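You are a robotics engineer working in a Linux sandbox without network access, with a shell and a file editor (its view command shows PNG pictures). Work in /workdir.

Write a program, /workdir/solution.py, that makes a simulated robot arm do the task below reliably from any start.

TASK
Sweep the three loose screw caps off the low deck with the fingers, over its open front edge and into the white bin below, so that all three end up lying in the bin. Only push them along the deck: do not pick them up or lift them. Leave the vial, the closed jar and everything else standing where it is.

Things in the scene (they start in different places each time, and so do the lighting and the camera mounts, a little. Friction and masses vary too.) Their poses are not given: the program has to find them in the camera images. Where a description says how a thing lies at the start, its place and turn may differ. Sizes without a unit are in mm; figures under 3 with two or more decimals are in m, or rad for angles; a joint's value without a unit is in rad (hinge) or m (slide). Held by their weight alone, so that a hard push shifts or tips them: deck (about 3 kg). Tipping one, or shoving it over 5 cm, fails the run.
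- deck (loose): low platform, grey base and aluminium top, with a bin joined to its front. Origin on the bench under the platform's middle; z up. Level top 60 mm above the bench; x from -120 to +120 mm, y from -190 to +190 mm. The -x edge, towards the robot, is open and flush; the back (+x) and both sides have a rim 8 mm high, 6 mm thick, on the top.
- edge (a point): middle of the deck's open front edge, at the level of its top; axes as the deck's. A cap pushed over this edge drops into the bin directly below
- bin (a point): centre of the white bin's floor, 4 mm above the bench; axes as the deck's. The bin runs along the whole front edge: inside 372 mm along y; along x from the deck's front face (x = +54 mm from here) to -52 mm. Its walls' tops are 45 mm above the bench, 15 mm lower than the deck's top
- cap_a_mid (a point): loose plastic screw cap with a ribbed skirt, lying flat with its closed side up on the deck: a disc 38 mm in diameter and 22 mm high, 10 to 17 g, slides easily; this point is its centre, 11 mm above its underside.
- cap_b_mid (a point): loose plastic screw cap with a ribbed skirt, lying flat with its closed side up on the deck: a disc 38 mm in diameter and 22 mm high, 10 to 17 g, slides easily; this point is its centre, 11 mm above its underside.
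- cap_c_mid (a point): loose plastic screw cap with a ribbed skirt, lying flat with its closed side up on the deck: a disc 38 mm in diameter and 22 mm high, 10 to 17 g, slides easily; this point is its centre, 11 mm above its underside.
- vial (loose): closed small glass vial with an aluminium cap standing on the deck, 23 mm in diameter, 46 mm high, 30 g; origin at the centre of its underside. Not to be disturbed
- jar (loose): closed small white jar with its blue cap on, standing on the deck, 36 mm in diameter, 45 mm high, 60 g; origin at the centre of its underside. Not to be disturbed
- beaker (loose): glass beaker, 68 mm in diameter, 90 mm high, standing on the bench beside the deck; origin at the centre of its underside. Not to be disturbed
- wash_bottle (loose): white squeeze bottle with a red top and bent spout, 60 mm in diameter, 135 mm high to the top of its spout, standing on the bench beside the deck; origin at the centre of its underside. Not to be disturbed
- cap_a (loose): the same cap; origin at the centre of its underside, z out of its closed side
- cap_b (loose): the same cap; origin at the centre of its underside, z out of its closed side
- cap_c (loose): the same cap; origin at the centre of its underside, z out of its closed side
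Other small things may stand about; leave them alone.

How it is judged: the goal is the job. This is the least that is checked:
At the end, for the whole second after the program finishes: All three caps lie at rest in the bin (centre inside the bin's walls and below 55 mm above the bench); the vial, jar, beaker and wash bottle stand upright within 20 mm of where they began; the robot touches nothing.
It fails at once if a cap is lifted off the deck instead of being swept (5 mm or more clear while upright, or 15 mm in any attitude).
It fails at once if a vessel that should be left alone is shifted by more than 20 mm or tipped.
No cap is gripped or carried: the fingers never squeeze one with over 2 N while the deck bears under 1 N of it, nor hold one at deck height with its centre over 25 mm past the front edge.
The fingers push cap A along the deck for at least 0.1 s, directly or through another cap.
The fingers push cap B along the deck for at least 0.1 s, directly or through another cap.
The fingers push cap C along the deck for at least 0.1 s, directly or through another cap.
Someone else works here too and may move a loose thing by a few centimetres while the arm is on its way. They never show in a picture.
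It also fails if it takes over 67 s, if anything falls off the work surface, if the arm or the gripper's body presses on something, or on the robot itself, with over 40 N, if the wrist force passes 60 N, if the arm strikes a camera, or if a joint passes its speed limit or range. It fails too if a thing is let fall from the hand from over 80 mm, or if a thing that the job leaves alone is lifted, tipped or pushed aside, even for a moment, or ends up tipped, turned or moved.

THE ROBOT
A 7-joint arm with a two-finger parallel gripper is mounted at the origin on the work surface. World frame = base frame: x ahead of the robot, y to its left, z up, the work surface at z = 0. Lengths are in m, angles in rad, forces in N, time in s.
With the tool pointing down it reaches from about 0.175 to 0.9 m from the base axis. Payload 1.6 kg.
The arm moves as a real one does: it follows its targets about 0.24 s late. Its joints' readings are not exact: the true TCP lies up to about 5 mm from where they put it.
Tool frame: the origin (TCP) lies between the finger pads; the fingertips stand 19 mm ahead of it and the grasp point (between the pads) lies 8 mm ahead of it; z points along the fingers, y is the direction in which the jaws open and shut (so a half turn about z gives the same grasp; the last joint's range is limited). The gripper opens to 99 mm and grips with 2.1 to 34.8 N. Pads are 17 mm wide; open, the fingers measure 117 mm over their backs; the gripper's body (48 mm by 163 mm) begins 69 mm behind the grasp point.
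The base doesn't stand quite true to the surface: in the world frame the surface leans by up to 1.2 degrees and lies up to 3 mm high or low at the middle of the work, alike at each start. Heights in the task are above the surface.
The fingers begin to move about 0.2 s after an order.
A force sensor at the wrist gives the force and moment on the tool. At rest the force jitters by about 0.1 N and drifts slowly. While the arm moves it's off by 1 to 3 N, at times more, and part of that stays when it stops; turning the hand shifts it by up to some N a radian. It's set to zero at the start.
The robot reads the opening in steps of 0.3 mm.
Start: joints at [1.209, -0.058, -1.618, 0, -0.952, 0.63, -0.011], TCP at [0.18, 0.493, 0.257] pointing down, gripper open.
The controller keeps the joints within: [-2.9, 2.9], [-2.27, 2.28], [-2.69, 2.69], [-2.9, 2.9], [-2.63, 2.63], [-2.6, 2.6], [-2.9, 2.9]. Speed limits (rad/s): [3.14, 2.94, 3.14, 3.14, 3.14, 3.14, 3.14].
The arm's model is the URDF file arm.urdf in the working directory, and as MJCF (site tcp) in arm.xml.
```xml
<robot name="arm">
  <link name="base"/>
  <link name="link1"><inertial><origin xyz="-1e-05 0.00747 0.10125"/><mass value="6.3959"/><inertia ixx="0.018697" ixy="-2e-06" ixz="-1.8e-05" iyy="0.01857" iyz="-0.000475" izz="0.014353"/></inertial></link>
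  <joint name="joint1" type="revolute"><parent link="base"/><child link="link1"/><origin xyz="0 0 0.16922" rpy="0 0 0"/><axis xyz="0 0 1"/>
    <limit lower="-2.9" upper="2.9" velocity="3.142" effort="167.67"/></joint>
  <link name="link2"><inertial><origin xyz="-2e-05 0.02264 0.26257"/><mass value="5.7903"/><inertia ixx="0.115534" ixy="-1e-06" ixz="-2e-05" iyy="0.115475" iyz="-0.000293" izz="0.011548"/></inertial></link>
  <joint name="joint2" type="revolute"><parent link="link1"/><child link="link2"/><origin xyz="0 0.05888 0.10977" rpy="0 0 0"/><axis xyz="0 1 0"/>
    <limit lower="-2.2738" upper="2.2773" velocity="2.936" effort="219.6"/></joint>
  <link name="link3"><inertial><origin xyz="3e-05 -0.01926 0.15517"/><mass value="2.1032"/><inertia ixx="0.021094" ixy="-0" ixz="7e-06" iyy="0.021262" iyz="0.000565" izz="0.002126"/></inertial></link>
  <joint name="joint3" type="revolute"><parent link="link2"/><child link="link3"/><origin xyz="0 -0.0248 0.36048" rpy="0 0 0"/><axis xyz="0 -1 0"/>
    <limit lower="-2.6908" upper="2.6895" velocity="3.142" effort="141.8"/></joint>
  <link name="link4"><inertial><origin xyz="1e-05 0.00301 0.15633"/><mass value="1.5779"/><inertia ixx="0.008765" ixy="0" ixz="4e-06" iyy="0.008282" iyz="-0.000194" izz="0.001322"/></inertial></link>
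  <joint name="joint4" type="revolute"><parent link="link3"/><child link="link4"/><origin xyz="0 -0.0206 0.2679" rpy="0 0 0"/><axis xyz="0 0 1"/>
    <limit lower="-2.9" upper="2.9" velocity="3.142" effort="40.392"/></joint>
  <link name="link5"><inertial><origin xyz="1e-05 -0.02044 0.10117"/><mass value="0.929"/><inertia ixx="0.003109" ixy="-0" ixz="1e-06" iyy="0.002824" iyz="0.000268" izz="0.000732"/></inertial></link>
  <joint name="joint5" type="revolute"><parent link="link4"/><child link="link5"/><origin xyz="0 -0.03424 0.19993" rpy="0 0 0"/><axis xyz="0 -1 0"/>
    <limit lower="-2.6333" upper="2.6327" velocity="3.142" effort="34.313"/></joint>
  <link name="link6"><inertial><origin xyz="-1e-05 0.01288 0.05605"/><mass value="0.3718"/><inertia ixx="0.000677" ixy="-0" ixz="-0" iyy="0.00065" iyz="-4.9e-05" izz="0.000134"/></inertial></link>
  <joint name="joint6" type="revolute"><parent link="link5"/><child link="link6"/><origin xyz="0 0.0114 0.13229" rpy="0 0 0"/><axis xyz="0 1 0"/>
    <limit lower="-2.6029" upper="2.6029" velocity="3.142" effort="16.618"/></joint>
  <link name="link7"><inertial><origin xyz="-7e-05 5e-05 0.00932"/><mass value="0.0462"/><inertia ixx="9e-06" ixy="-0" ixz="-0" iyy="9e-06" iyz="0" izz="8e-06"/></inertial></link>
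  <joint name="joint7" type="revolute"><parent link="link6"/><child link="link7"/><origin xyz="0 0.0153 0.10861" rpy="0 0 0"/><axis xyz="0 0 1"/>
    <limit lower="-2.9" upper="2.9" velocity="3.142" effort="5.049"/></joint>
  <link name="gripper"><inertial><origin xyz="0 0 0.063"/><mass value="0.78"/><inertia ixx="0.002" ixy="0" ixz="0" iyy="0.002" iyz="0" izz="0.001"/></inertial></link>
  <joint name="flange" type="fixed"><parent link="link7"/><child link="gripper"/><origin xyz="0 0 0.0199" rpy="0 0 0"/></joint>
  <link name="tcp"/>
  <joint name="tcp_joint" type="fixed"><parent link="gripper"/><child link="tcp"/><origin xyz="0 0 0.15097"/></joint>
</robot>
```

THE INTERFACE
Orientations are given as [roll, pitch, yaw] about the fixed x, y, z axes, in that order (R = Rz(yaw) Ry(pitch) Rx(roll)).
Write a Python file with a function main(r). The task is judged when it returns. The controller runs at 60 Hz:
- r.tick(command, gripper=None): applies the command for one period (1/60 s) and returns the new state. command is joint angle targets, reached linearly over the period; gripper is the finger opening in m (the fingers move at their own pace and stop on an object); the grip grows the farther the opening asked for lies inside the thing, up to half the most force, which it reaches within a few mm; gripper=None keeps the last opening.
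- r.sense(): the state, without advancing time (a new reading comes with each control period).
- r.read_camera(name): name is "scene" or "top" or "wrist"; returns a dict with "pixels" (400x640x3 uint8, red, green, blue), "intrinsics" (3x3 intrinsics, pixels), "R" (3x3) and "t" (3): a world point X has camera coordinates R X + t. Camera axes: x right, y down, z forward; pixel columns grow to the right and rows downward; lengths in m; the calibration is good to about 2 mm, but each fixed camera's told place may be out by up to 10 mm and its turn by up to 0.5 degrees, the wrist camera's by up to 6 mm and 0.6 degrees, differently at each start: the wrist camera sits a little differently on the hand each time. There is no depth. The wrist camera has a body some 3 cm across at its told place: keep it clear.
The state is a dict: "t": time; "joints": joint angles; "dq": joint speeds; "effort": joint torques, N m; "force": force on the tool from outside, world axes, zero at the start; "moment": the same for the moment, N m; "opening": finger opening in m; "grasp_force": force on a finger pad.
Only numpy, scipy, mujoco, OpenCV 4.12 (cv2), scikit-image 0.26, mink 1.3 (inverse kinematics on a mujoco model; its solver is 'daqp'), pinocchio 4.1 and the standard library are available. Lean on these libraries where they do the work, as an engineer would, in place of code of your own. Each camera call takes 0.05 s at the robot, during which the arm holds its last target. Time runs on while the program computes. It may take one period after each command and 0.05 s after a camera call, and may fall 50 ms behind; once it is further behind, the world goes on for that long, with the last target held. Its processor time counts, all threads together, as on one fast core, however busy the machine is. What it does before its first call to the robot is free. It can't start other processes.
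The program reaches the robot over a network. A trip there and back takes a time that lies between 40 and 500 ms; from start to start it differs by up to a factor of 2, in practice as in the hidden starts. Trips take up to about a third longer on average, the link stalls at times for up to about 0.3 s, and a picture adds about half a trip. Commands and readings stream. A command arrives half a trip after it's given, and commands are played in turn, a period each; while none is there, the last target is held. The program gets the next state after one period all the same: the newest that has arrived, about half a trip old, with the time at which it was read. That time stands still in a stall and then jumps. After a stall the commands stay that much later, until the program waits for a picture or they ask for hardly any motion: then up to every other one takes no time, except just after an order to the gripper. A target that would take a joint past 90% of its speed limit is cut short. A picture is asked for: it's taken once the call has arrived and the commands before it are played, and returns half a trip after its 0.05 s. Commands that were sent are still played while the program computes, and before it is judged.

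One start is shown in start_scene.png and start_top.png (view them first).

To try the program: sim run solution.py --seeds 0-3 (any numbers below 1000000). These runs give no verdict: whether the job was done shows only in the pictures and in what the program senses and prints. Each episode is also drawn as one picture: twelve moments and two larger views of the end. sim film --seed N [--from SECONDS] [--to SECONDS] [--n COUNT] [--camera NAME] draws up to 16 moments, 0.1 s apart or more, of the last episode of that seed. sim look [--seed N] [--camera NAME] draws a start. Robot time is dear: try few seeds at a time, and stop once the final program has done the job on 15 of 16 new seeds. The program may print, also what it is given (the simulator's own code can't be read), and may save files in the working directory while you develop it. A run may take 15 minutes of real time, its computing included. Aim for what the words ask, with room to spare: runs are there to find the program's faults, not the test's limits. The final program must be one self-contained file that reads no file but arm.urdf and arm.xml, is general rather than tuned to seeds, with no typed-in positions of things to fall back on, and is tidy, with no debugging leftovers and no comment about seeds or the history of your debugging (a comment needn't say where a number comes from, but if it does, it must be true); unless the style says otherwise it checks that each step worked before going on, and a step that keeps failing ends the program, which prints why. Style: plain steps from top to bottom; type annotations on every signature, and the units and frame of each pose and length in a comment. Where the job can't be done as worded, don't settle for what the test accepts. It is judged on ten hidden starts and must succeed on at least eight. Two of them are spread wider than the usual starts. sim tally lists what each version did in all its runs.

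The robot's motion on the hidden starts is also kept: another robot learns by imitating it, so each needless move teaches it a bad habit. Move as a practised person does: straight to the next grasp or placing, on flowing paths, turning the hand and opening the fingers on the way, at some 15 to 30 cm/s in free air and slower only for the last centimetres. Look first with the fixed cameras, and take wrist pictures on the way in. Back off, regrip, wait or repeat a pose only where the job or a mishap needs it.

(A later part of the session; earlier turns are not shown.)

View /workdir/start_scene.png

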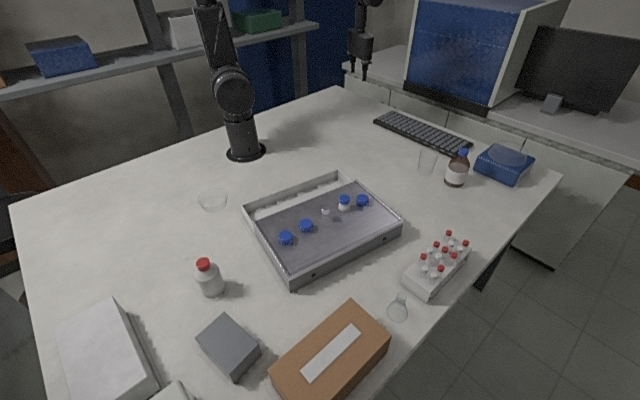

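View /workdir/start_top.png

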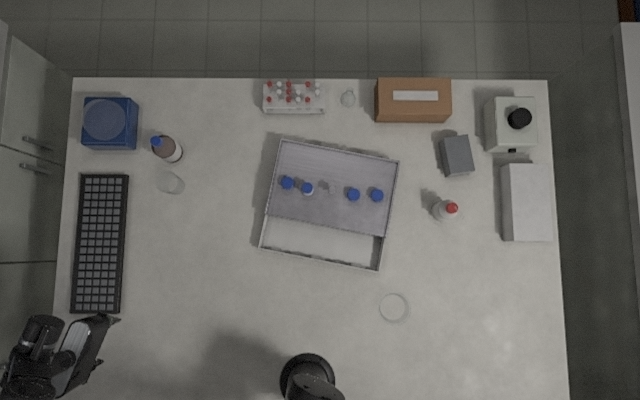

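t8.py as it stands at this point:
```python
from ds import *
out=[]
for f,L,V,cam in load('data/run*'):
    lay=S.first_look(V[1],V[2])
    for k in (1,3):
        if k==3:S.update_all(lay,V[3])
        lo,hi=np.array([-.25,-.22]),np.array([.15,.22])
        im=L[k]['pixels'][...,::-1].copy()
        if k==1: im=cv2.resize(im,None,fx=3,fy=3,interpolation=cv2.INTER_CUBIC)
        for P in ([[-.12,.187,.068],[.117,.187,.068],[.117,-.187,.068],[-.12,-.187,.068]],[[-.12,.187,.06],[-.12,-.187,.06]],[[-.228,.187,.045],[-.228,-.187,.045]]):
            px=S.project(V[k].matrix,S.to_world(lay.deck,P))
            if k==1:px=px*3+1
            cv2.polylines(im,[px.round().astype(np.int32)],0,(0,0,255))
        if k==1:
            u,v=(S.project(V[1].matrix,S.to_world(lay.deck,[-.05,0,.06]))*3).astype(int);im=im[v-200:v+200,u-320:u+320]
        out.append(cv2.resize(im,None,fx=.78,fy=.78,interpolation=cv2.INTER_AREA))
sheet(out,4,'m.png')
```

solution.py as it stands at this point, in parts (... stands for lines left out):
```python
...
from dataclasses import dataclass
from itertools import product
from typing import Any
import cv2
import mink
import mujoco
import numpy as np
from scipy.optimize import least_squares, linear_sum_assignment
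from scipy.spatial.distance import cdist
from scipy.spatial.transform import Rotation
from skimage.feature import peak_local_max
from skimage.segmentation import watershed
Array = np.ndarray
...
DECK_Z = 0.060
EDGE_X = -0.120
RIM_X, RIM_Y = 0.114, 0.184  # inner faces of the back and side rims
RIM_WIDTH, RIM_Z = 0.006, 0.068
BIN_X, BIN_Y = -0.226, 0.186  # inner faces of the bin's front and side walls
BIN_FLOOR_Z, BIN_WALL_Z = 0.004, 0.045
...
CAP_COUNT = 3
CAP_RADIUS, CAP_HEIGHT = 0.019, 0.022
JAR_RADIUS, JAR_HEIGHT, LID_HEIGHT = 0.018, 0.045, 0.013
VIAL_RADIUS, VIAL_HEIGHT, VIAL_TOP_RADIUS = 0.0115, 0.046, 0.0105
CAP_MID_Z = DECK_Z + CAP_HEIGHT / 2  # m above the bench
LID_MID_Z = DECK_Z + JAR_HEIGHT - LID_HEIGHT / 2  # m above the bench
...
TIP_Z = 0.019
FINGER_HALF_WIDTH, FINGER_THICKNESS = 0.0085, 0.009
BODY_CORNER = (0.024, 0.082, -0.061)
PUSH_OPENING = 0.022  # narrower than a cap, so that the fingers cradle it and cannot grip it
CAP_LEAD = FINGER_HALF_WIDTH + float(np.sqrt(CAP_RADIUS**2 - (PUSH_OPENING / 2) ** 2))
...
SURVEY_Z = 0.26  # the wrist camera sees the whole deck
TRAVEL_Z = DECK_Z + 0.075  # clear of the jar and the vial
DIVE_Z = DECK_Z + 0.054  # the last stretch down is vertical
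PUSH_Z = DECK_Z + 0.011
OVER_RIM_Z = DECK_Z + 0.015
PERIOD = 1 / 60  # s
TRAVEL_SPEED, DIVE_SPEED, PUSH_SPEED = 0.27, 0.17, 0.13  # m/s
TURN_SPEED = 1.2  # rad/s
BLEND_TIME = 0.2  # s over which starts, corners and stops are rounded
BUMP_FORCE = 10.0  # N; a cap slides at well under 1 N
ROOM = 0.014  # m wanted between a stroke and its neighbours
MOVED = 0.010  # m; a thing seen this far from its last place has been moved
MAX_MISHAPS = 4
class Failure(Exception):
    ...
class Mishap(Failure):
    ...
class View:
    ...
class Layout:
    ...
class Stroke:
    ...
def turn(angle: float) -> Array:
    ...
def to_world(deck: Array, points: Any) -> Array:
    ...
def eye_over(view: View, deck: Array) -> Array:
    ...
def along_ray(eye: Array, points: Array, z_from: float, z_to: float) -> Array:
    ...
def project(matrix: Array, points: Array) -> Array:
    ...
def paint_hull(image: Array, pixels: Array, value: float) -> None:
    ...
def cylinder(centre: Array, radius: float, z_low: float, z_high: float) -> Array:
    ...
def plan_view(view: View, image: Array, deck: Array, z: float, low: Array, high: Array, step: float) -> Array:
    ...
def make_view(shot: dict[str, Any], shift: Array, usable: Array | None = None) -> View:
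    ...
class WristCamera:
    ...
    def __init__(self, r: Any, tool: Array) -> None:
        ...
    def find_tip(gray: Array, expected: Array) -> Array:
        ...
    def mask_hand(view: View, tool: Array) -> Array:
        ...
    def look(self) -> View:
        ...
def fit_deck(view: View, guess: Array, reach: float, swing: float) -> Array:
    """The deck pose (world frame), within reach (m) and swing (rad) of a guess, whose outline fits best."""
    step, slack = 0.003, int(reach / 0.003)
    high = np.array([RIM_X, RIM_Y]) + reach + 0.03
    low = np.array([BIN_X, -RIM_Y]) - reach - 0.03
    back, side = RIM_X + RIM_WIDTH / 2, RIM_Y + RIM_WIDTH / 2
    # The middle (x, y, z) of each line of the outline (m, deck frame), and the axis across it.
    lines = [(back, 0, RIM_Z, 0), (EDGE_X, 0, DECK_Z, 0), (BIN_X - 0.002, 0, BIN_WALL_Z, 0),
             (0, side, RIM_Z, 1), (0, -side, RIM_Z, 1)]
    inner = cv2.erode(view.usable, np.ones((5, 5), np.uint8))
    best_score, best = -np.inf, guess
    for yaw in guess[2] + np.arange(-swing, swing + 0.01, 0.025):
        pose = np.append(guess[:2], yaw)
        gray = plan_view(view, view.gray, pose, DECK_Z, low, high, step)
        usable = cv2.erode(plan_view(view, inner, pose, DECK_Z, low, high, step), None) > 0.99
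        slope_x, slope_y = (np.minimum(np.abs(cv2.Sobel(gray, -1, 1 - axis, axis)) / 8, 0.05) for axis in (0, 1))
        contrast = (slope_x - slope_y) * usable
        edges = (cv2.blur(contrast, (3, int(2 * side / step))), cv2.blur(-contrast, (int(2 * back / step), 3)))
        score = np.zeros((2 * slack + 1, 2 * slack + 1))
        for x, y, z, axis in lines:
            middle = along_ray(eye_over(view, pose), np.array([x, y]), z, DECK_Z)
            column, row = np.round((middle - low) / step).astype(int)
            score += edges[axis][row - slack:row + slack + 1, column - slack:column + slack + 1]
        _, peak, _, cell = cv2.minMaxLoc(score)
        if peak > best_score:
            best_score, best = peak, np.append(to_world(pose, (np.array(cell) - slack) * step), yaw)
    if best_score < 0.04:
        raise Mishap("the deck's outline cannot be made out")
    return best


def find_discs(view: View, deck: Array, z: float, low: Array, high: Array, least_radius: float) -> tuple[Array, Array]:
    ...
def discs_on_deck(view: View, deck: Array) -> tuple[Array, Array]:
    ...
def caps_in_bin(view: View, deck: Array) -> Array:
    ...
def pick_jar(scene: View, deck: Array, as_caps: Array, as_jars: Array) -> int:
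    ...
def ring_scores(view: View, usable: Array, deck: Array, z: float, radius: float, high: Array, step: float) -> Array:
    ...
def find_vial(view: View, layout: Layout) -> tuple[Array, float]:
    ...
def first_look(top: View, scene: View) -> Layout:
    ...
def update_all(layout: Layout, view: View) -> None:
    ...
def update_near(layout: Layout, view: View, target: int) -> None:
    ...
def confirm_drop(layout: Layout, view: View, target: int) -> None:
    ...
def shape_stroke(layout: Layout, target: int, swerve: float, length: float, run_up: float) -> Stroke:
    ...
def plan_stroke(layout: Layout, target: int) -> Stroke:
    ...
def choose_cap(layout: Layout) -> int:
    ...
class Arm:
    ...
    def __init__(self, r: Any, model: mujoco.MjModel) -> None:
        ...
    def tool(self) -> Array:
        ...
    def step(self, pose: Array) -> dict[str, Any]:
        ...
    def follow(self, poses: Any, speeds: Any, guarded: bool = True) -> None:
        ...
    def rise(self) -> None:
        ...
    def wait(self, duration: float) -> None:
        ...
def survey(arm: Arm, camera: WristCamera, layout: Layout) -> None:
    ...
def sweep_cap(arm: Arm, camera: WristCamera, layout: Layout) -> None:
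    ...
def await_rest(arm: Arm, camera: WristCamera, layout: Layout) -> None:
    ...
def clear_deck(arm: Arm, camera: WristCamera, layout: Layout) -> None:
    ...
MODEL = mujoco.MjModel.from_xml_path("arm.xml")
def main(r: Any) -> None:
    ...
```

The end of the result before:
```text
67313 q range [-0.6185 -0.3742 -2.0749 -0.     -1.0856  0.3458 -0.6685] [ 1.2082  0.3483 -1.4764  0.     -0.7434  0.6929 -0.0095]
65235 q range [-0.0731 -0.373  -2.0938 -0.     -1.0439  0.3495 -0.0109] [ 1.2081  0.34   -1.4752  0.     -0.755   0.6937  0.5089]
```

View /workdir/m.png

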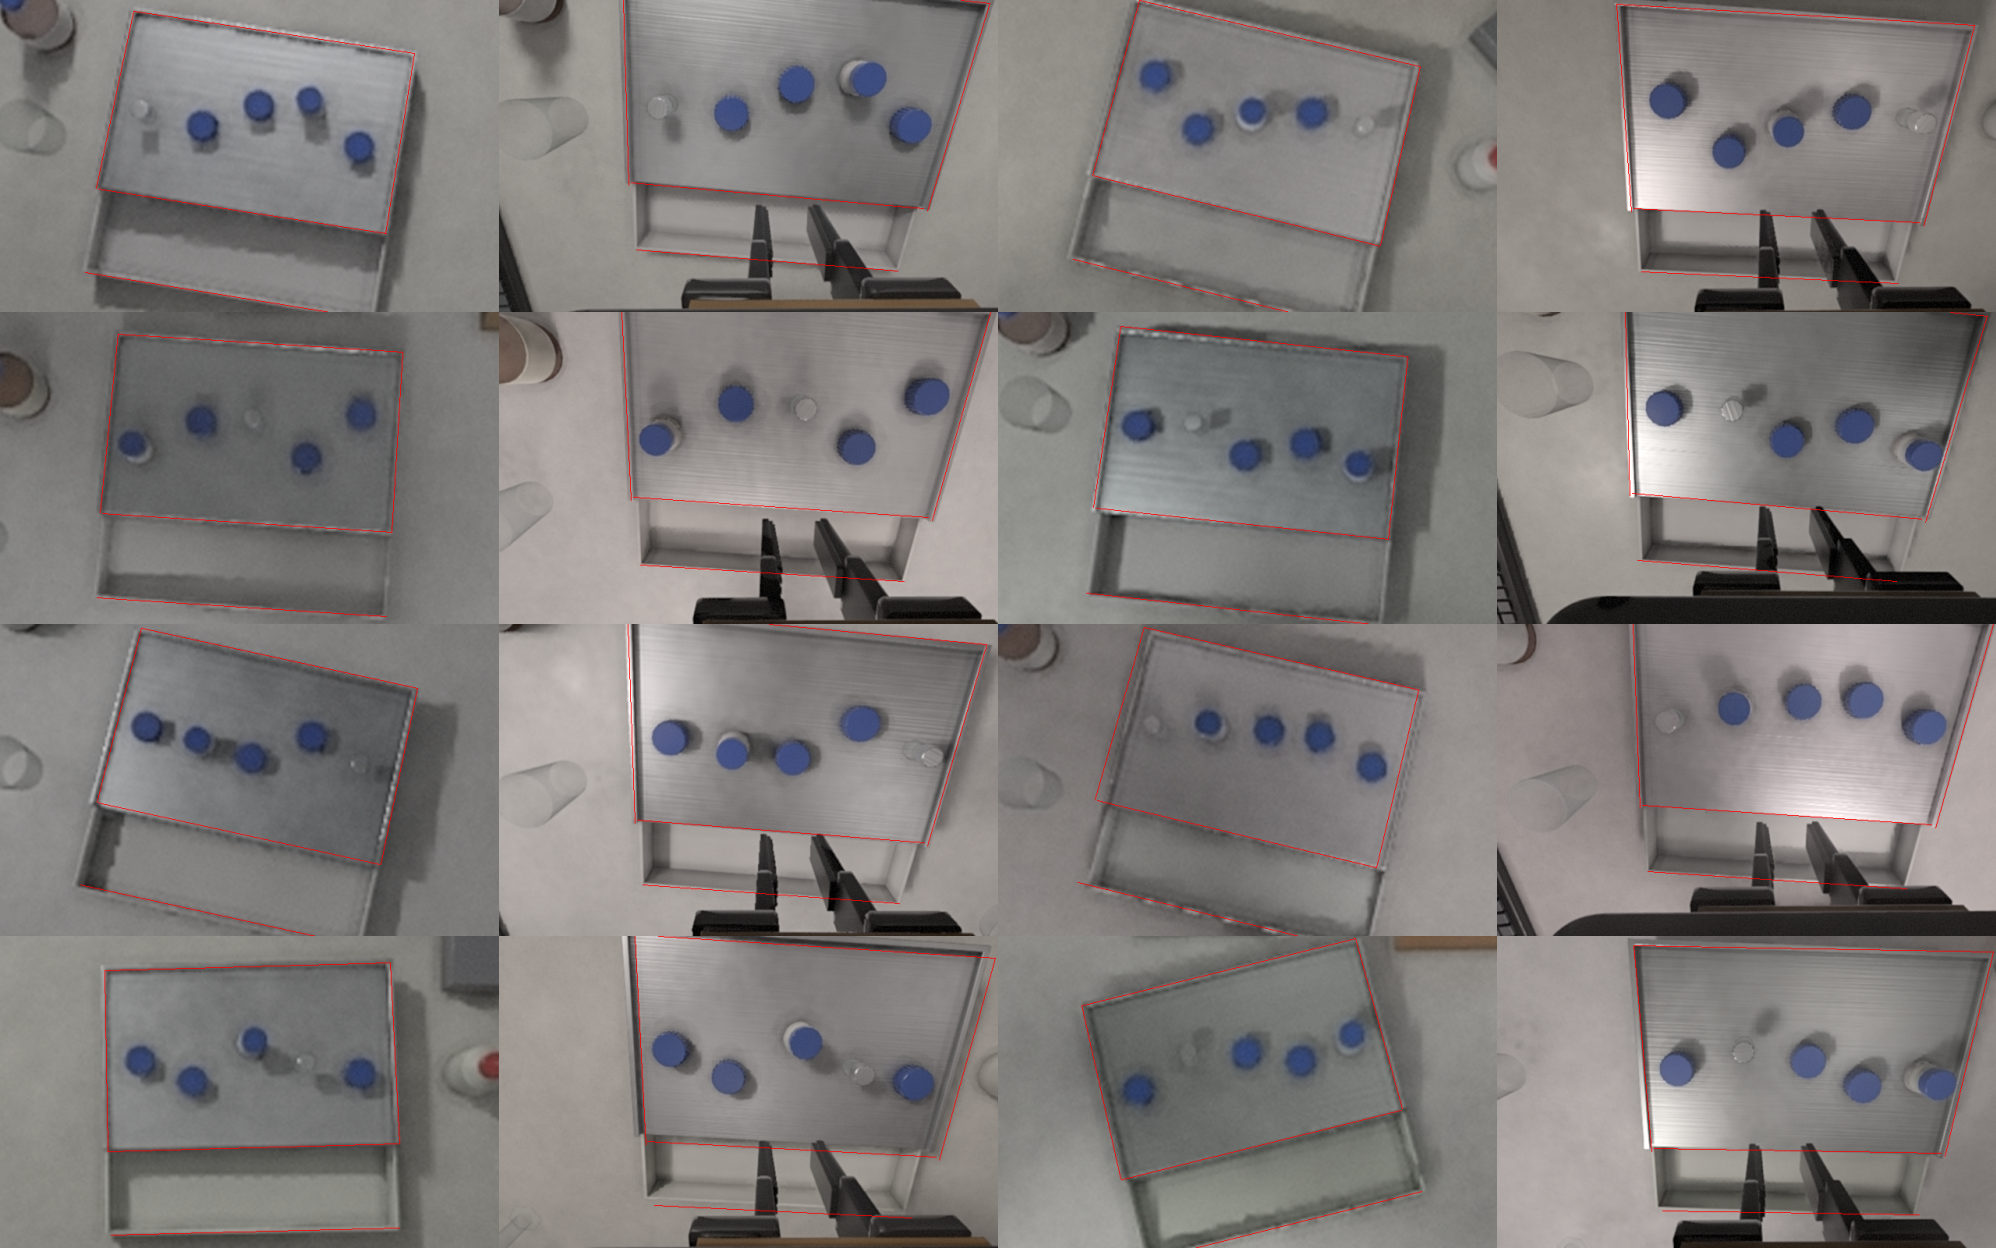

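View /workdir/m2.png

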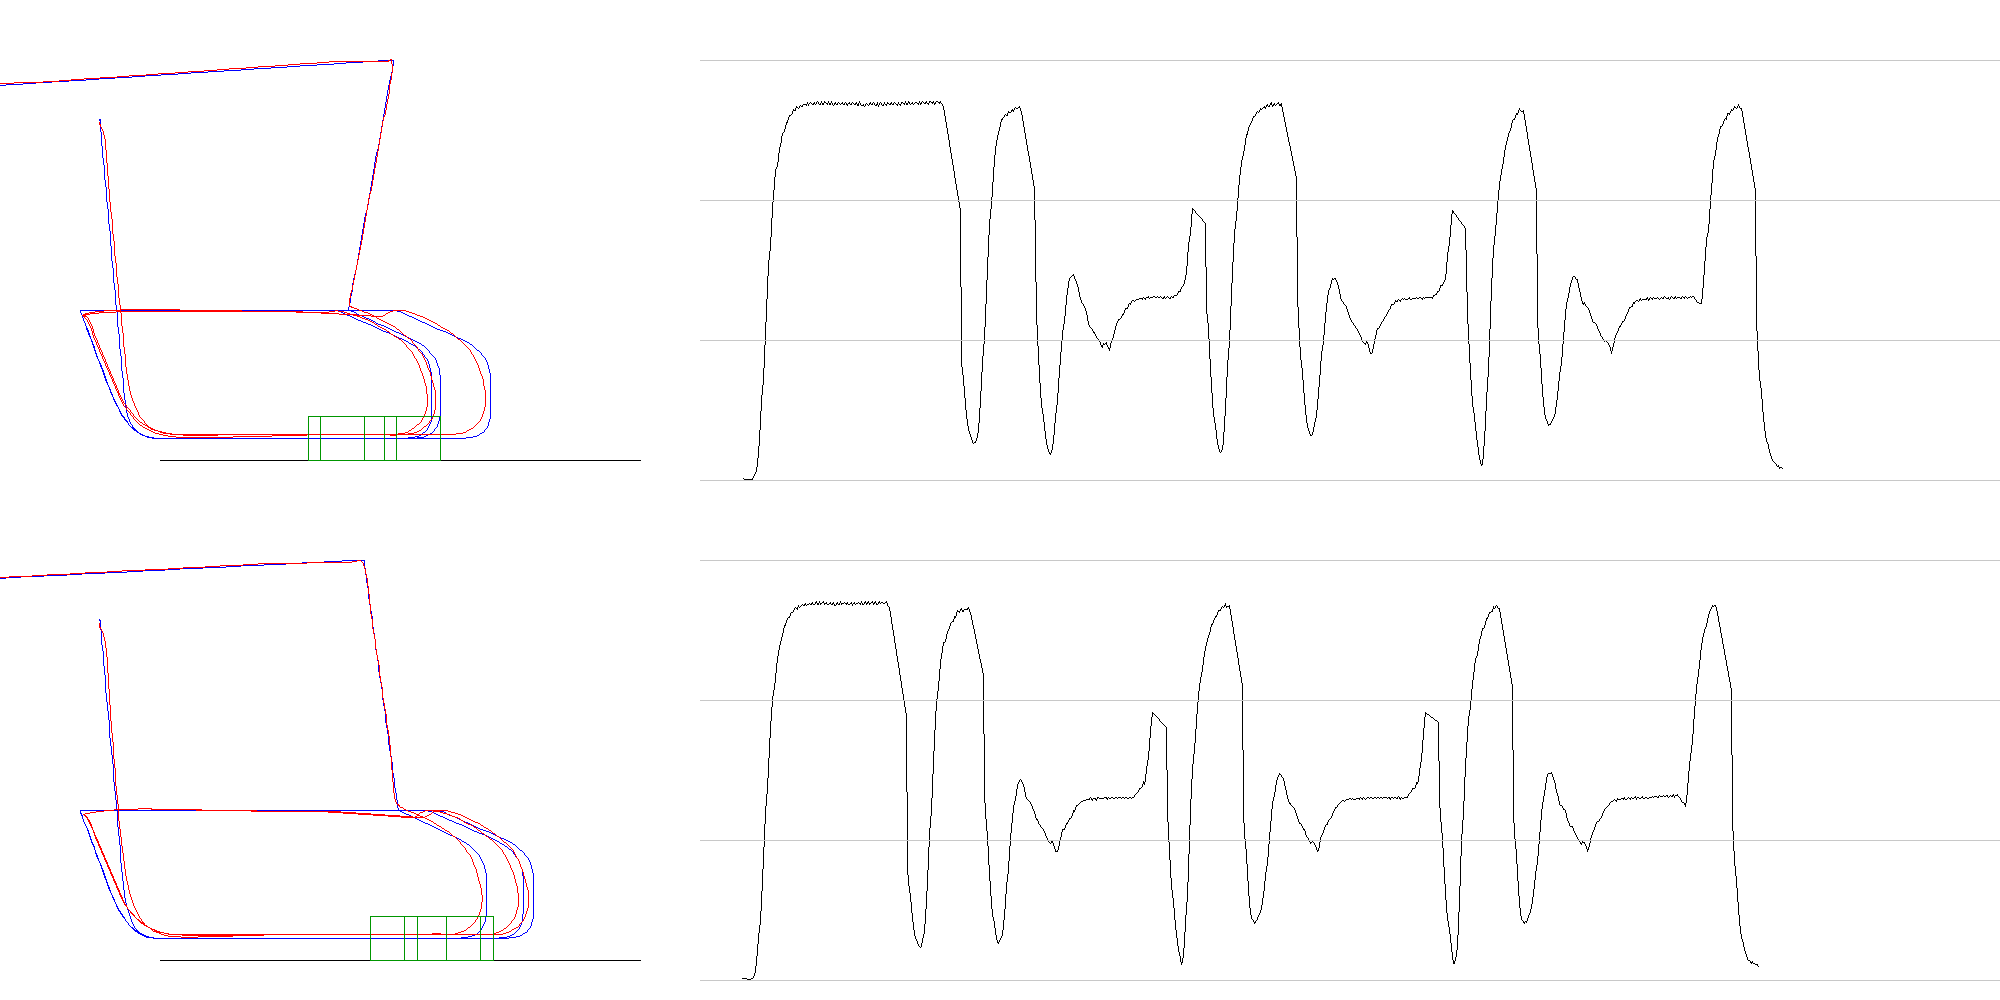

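```bash
cd /workdir; python - <<'E'
exec(open('ed.py').read())
rep('''    back, side = RIM_X + RIM_WIDTH / 2, RIM_Y + RIM_WIDTH / 2
''','')
rep('''    lines = [(back, 0, RIM_Z, 0), (EDGE_X, 0, DECK_Z, 0), (BIN_X - 0.002, 0, BIN_WALL_Z, 0),
             (0, side, RIM_Z, 1), (0, -side, RIM_Z, 1)]
''','''    lines = [(EDGE_X, 0, DECK_Z, 0), (BIN_X, 0, BIN_WALL_Z, 0)] * 2
    for outward, z in ((0, DECK_Z), (0, RIM_Z), (RIM_WIDTH, RIM_Z)):
        lines += [(RIM_X + outward, 0, z, 0), (0, RIM_Y + outward, z, 1), (0, -RIM_Y - outward, z, 1)]
''')
rep("(cv2.blur(contrast, (3, int(2 * side / step))), cv2.blur(-contrast, (int(2 * back / step), 3)))","(cv2.blur(contrast, (1, int(2 * RIM_Y / step))), cv2.blur(-contrast, (int(2 * RIM_X / step), 1)))")
rep("    if best_score < 0.04:","    print(round(best_score/len(lines),4),end=' ')#DBG\n    if best_score / len(lines) < 0.006:")
save()
E
python t8.py; echo; cat > t9.py <<'E'
import solution as S, numpy as np, time
rng=np.random.default_rng(0);res=[];tm=0
for it in range(600):
    P=np.c_[rng.uniform(-.04,.04,5),rng.permutation(5)*.07-.14+rng.uniform(-.006,.006,5)]
    rad=np.array([.019]*3+[.018,.0115])
    while True:
        Q=P.copy();k=rng.integers(5);a=rng.uniform(0,6.28);Q[k]+=rng.uniform(.02,.045)*np.array([np.cos(a),np.sin(a)])
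        D=S.cdist(Q,Q)-rad-rad[:,None]+np.eye(5)
        if D.min()>.003 and abs(Q[k,1])<.184-rad[k]:break
    lay=S.Layout(np.zeros(3),Q[:3],Q[3],Q[4],np.empty((0,2)))
    while len(lay.caps):
        t=time.time();i=S.choose_cap(lay);s=S.plan_stroke(lay,i);tm=max(tm,time.time()-t)
        res.append((s.clearance,s.cost,abs(s.path[0,3]),s.path[0,2]>S.PUSH_Z));lay.caps=np.delete(lay.caps,i,0)
res=np.array(res);print(np.percentile(res[:,0],[0,.2,1,3,10]),(res[:,2]>0).mean(),res[:,2].max(),res[:,3].mean(),tm)
E
python t9.py
```

View /workdir/m.png

```text
0.0352 0.0271 0.0327 0.0342 0.0305 0.0261 0.0315 0.018 0.0293 0.0301 0.0259 0.0228 0.0395 0.0275 0.0322 0.0307 
[-0.00322225 -0.00072393  0.00373076  0.00940402  0.01523846] 0.12277777777777778 0.9097531579442097 0.017777777777777778 0.01906442642211914
```

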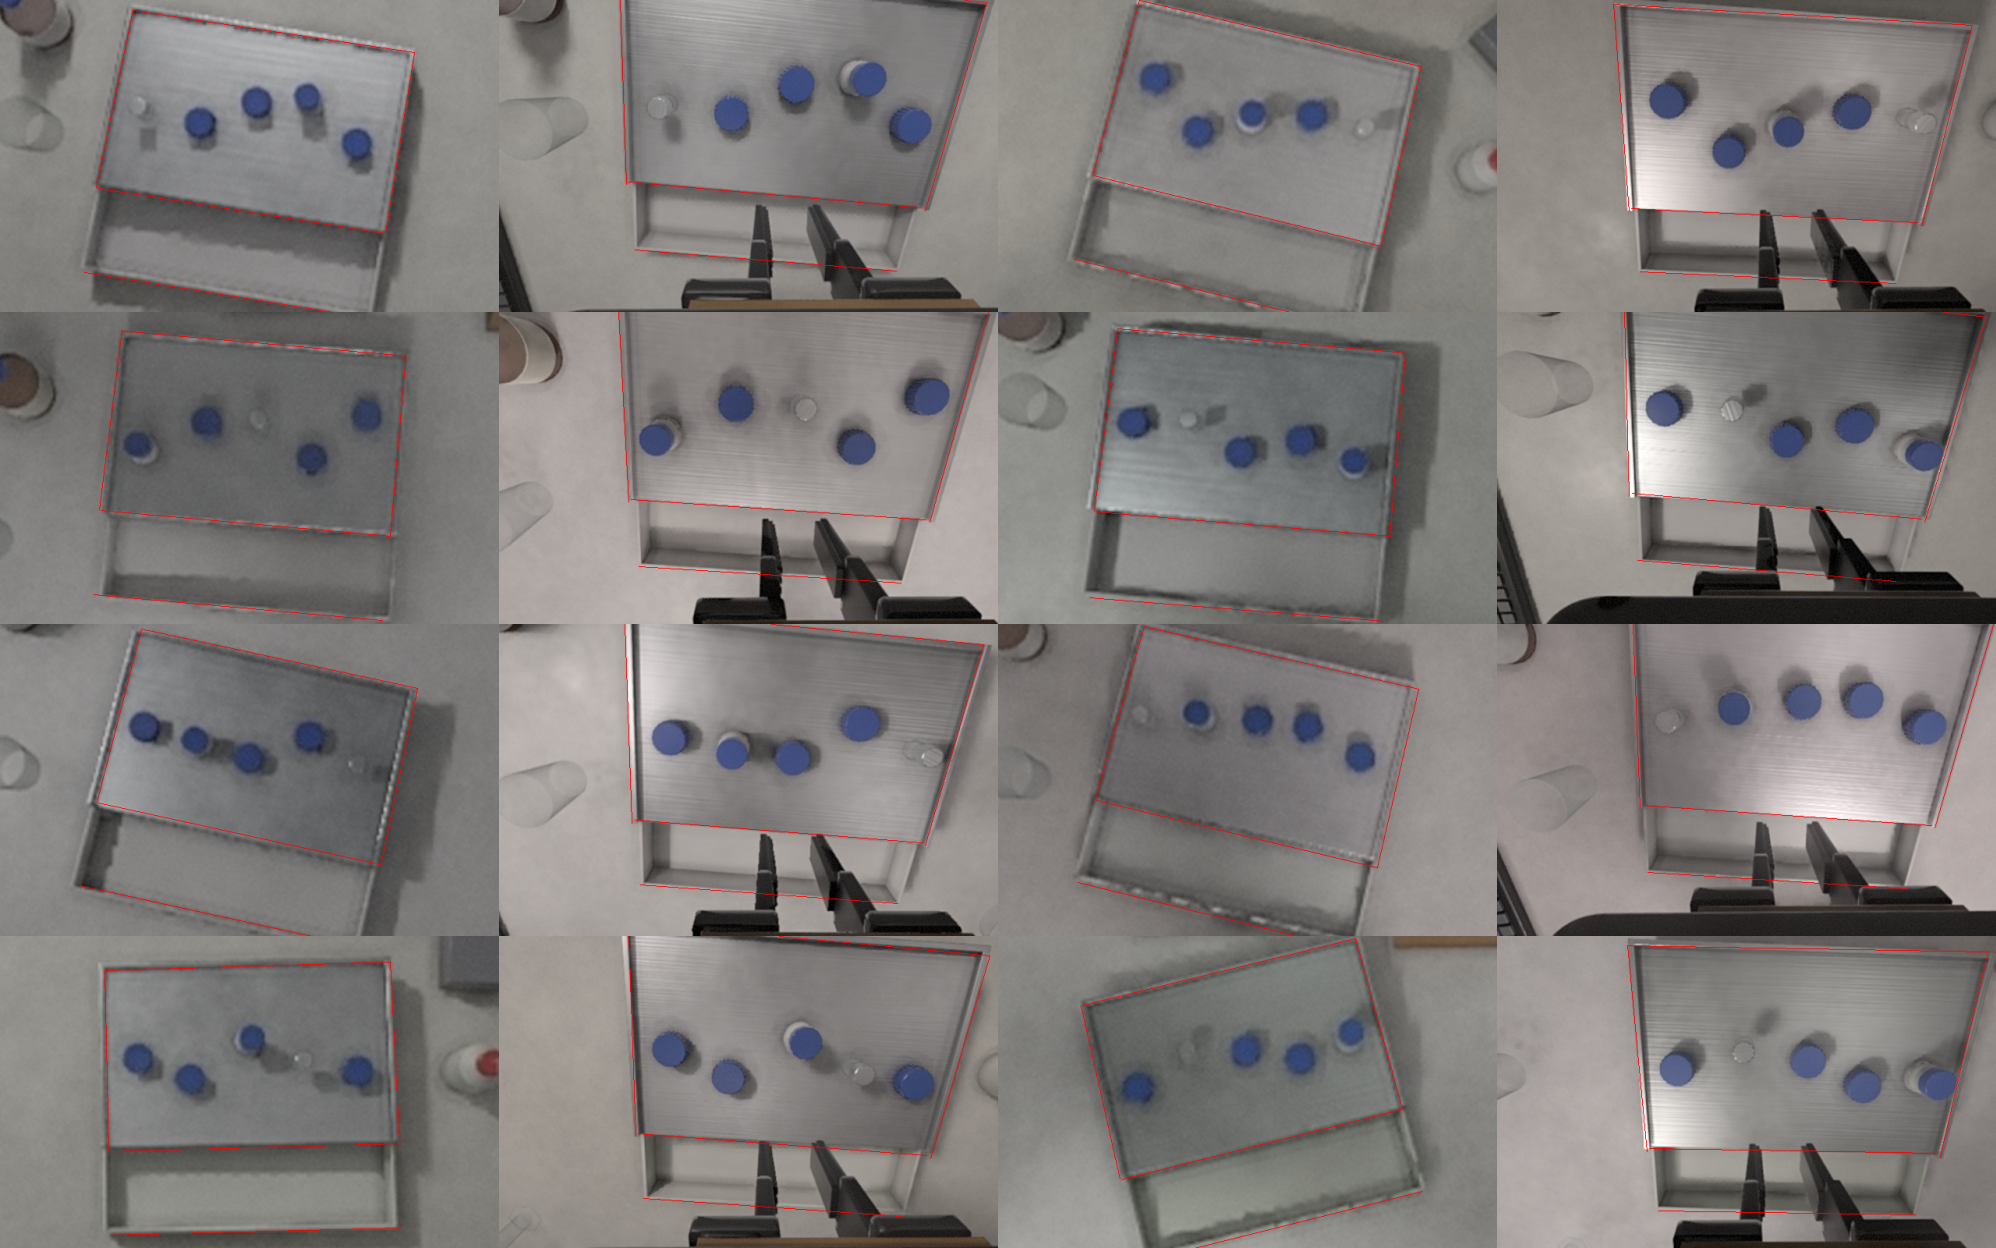

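```bash
cd /workdir; python - <<'E'
exec(open('ed.py').read())
rep("    print(round(best_score/len(lines),4),end=' ')#DBG\n","")
save()
E
cat > dev2.py <<'E'
exec(open('dev.py').read())
# phantom obstacle in front of every cap -> curved strokes
ps=S.plan_stroke
def plan(lay,t):
    import copy
    l=copy.deepcopy(lay);c=l.caps[t];side=1 if c[1]>0 else -1
    l.vial=c+[-0.04,0.02*side] if np.linalg.norm(lay.vial-c)>0.1 else lay.vial
    s=ps(l,t);print('  stroke',round(s.path[0,3],2),round(s.path[-1,1]-c[1],3),round(s.clearance,4));return s
S.plan_stroke=plan
E
cat > dev3.py <<'E'
exec(open('dev.py').read())
# stale beliefs: first the whole deck is off, then one cap, then one stroke misses its cap
ua=S.update_all;n=[0]
def upd(lay,v):
    ua(lay,v);n[0]+=1
    if n[0]==1: lay.deck=lay.deck+[0.025,-0.025,0.05]
    if n[0]==2: lay.caps[np.argmin(lay.caps[:,1])]+=[0.03,0.02]
S.update_all=upd
un=S.update_near;m=[0]
def near(lay,v,t):
    un(lay,v,t);m[0]+=1
    if m[0]==2: lay.caps[t]+=[-0.08,0]
S.update_near=near
E
sim run dev2.py --seeds 8-9 | grep -v "printed"; sim run dev3.py --seeds 10 | grep -v "printed"
```

```text
seed 8: ran (17.3 s, 0.17 s of it while the program computed)
  peaks (forces smoothed over 0.04 s; joint_speed as a share of its limit): {'wrist_N': 0.85, 'joint_speed': 0.35}
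    update_all deck [631.  12. 150.] [ 1. -6. -0.] moves [ 6.  7.  5.  7. nan] [  19. -147.  -30.   -3.   23.   64.  -24.  136.  -23.  -72.]
      stroke -0.0 0.0 0.0381
      stroke -0.0 0.0 0.0321
      stroke 0.84 -0.022 0.006
      stroke -0.0 0.0 0.0381
    update_near deck [631.  12. 150.] [0. 0. 0.] moves [4. 3. 3. 0. 3.] 
      stroke -0.0 0.0 0.0347
      stroke -0.0 0.0 0.0348
      stroke 0.84 -0.022 0.006
      stroke -0.0 0.0 0.0348
    update_near deck [631.  12. 150.] [0. 0. 0.] moves [1. 3. 0. 2.] 
      stroke -0.0 0.0 0.0342
      stroke 0.91 -0.045 0.0094
      stroke 0.91 -0.045 0.0094
    update_near deck [631.  12. 150.] [0. 0. 0.] moves [5. 1. 0.] 
      stroke 0.91 -0.045 0.0094
    Done: all three caps lie at rest in the bin.
    saved 32179
seed 9: ran (18.47 s, 0.17 s of it while the program computed)
  peaks (forces smoothed over 0.04 s; joint_speed as a share of its limit): {'wrist_N': 0.92, 'joint_speed': 0.46}
    update_all deck [628. -93. 150.] [-6. -1. -0.] moves [11. 12. 11. 11. nan] [ -19.   71.  -18.  -72.  -37.   -4.  -37.  142.    8. -138.]
      stroke -0.0 0.0 0.0299
      stroke -0.91 0.045 0.0094
      stroke 0.82 -0.038 0.0087
      stroke -0.0 0.0 0.0299
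    update_near deck [628. -93. 150.] [0. 0. 0.] moves [0. 3. 4. 0. 1.] 
      stroke -0.0 0.0 0.0319
      stroke -0.91 0.045 0.0094
      stroke 0.84 -0.022 0.006
      stroke -0.91 0.045 0.0094
    update_near deck [628. -93. 150.] [0. 0. 0.] moves [0. 3. 0. 0.] 
      stroke 0.91 -0.045 0.0094
      stroke 0.91 -0.045 0.0094
      stroke 0.91 -0.045 0.0094
    update_near deck [628. -93. 150.] [0. 0. 0.] moves [1. 2. 0.] 
      stroke 0.91 -0.045 0.0094
    Done: all three caps lie at rest in the bin.
    saved 90510
seed 8 drawn, picture: /workdir/pics/film_22_8.png
seed 9 drawn, picture: /workdir/pics/film_22_9.png
2 run
seed 10: ran (23.91 s, 0.17 s of it while the program computed)
  peaks (forces smoothed over 0.04 s; joint_speed as a share of its limit): {'wrist_N': 0.95, 'joint_speed': 0.23}
    update_all deck [ 634. -143. -175.] [-6.  1. -0.] moves [ 4.  3.  7.  5. nan] [   5.  145.  -22.  -68.  -18.   74.   -5.    5.    3. -142.]
    update_near deck [ 659. -168. -125.] [0. 0. 0.] moves [0. 0. 0. 0. 0.] 
    Mishap 1: the cap is not where it was.
    update_all deck [ 636. -140. -150.] [-23.  28. -25.] moves [3. 5. 2. 3. 7.] [ -26.  -70.    6.  142.  -18.   72.   -7.    2.   -3. -146.]
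    update_near deck [ 636. -140. -150.] [0. 0. 0.] moves [0. 0. 0. 0. 0.] 
    Mishap 2: the cap is not where it was.
    update_all deck [ 638. -144. -175.] [  2.  -3. -25.] moves [35.  7.  5.  4.  4.] [ -27.  -68.   -0.  145.  -23.   75.  -10.    5.   -2. -142.]
    update_near deck [ 638. -144. -175.] [0. 0. 0.] moves [1. 1. 1. 1. 1.] 
    update_near deck [ 638. -144. -175.] [0. 0. 0.] moves [2. 2. 2. 0.] 
    Mishap 3: the cap did not arrive in the bin.
    update_all deck [ 638. -144. -175.] [ 0.  0. -0.] moves [ 1. 80.  1.  0.] [   0.  145.  -22.   75.   -9.    5.   -1. -142.]
    update_near deck [ 638. -144. -175.] [0. 0. 0.] moves [1. 1. 1. 0.] 
    update_near deck [ 638. -144. -175.] [0. 0. 0.] moves [2. 0. 0.] 
    Done: all three caps lie at rest in the bin.
    saved 43283
seed 10 drawn, picture: /workdir/pics/film_23_10.png
1 run
```

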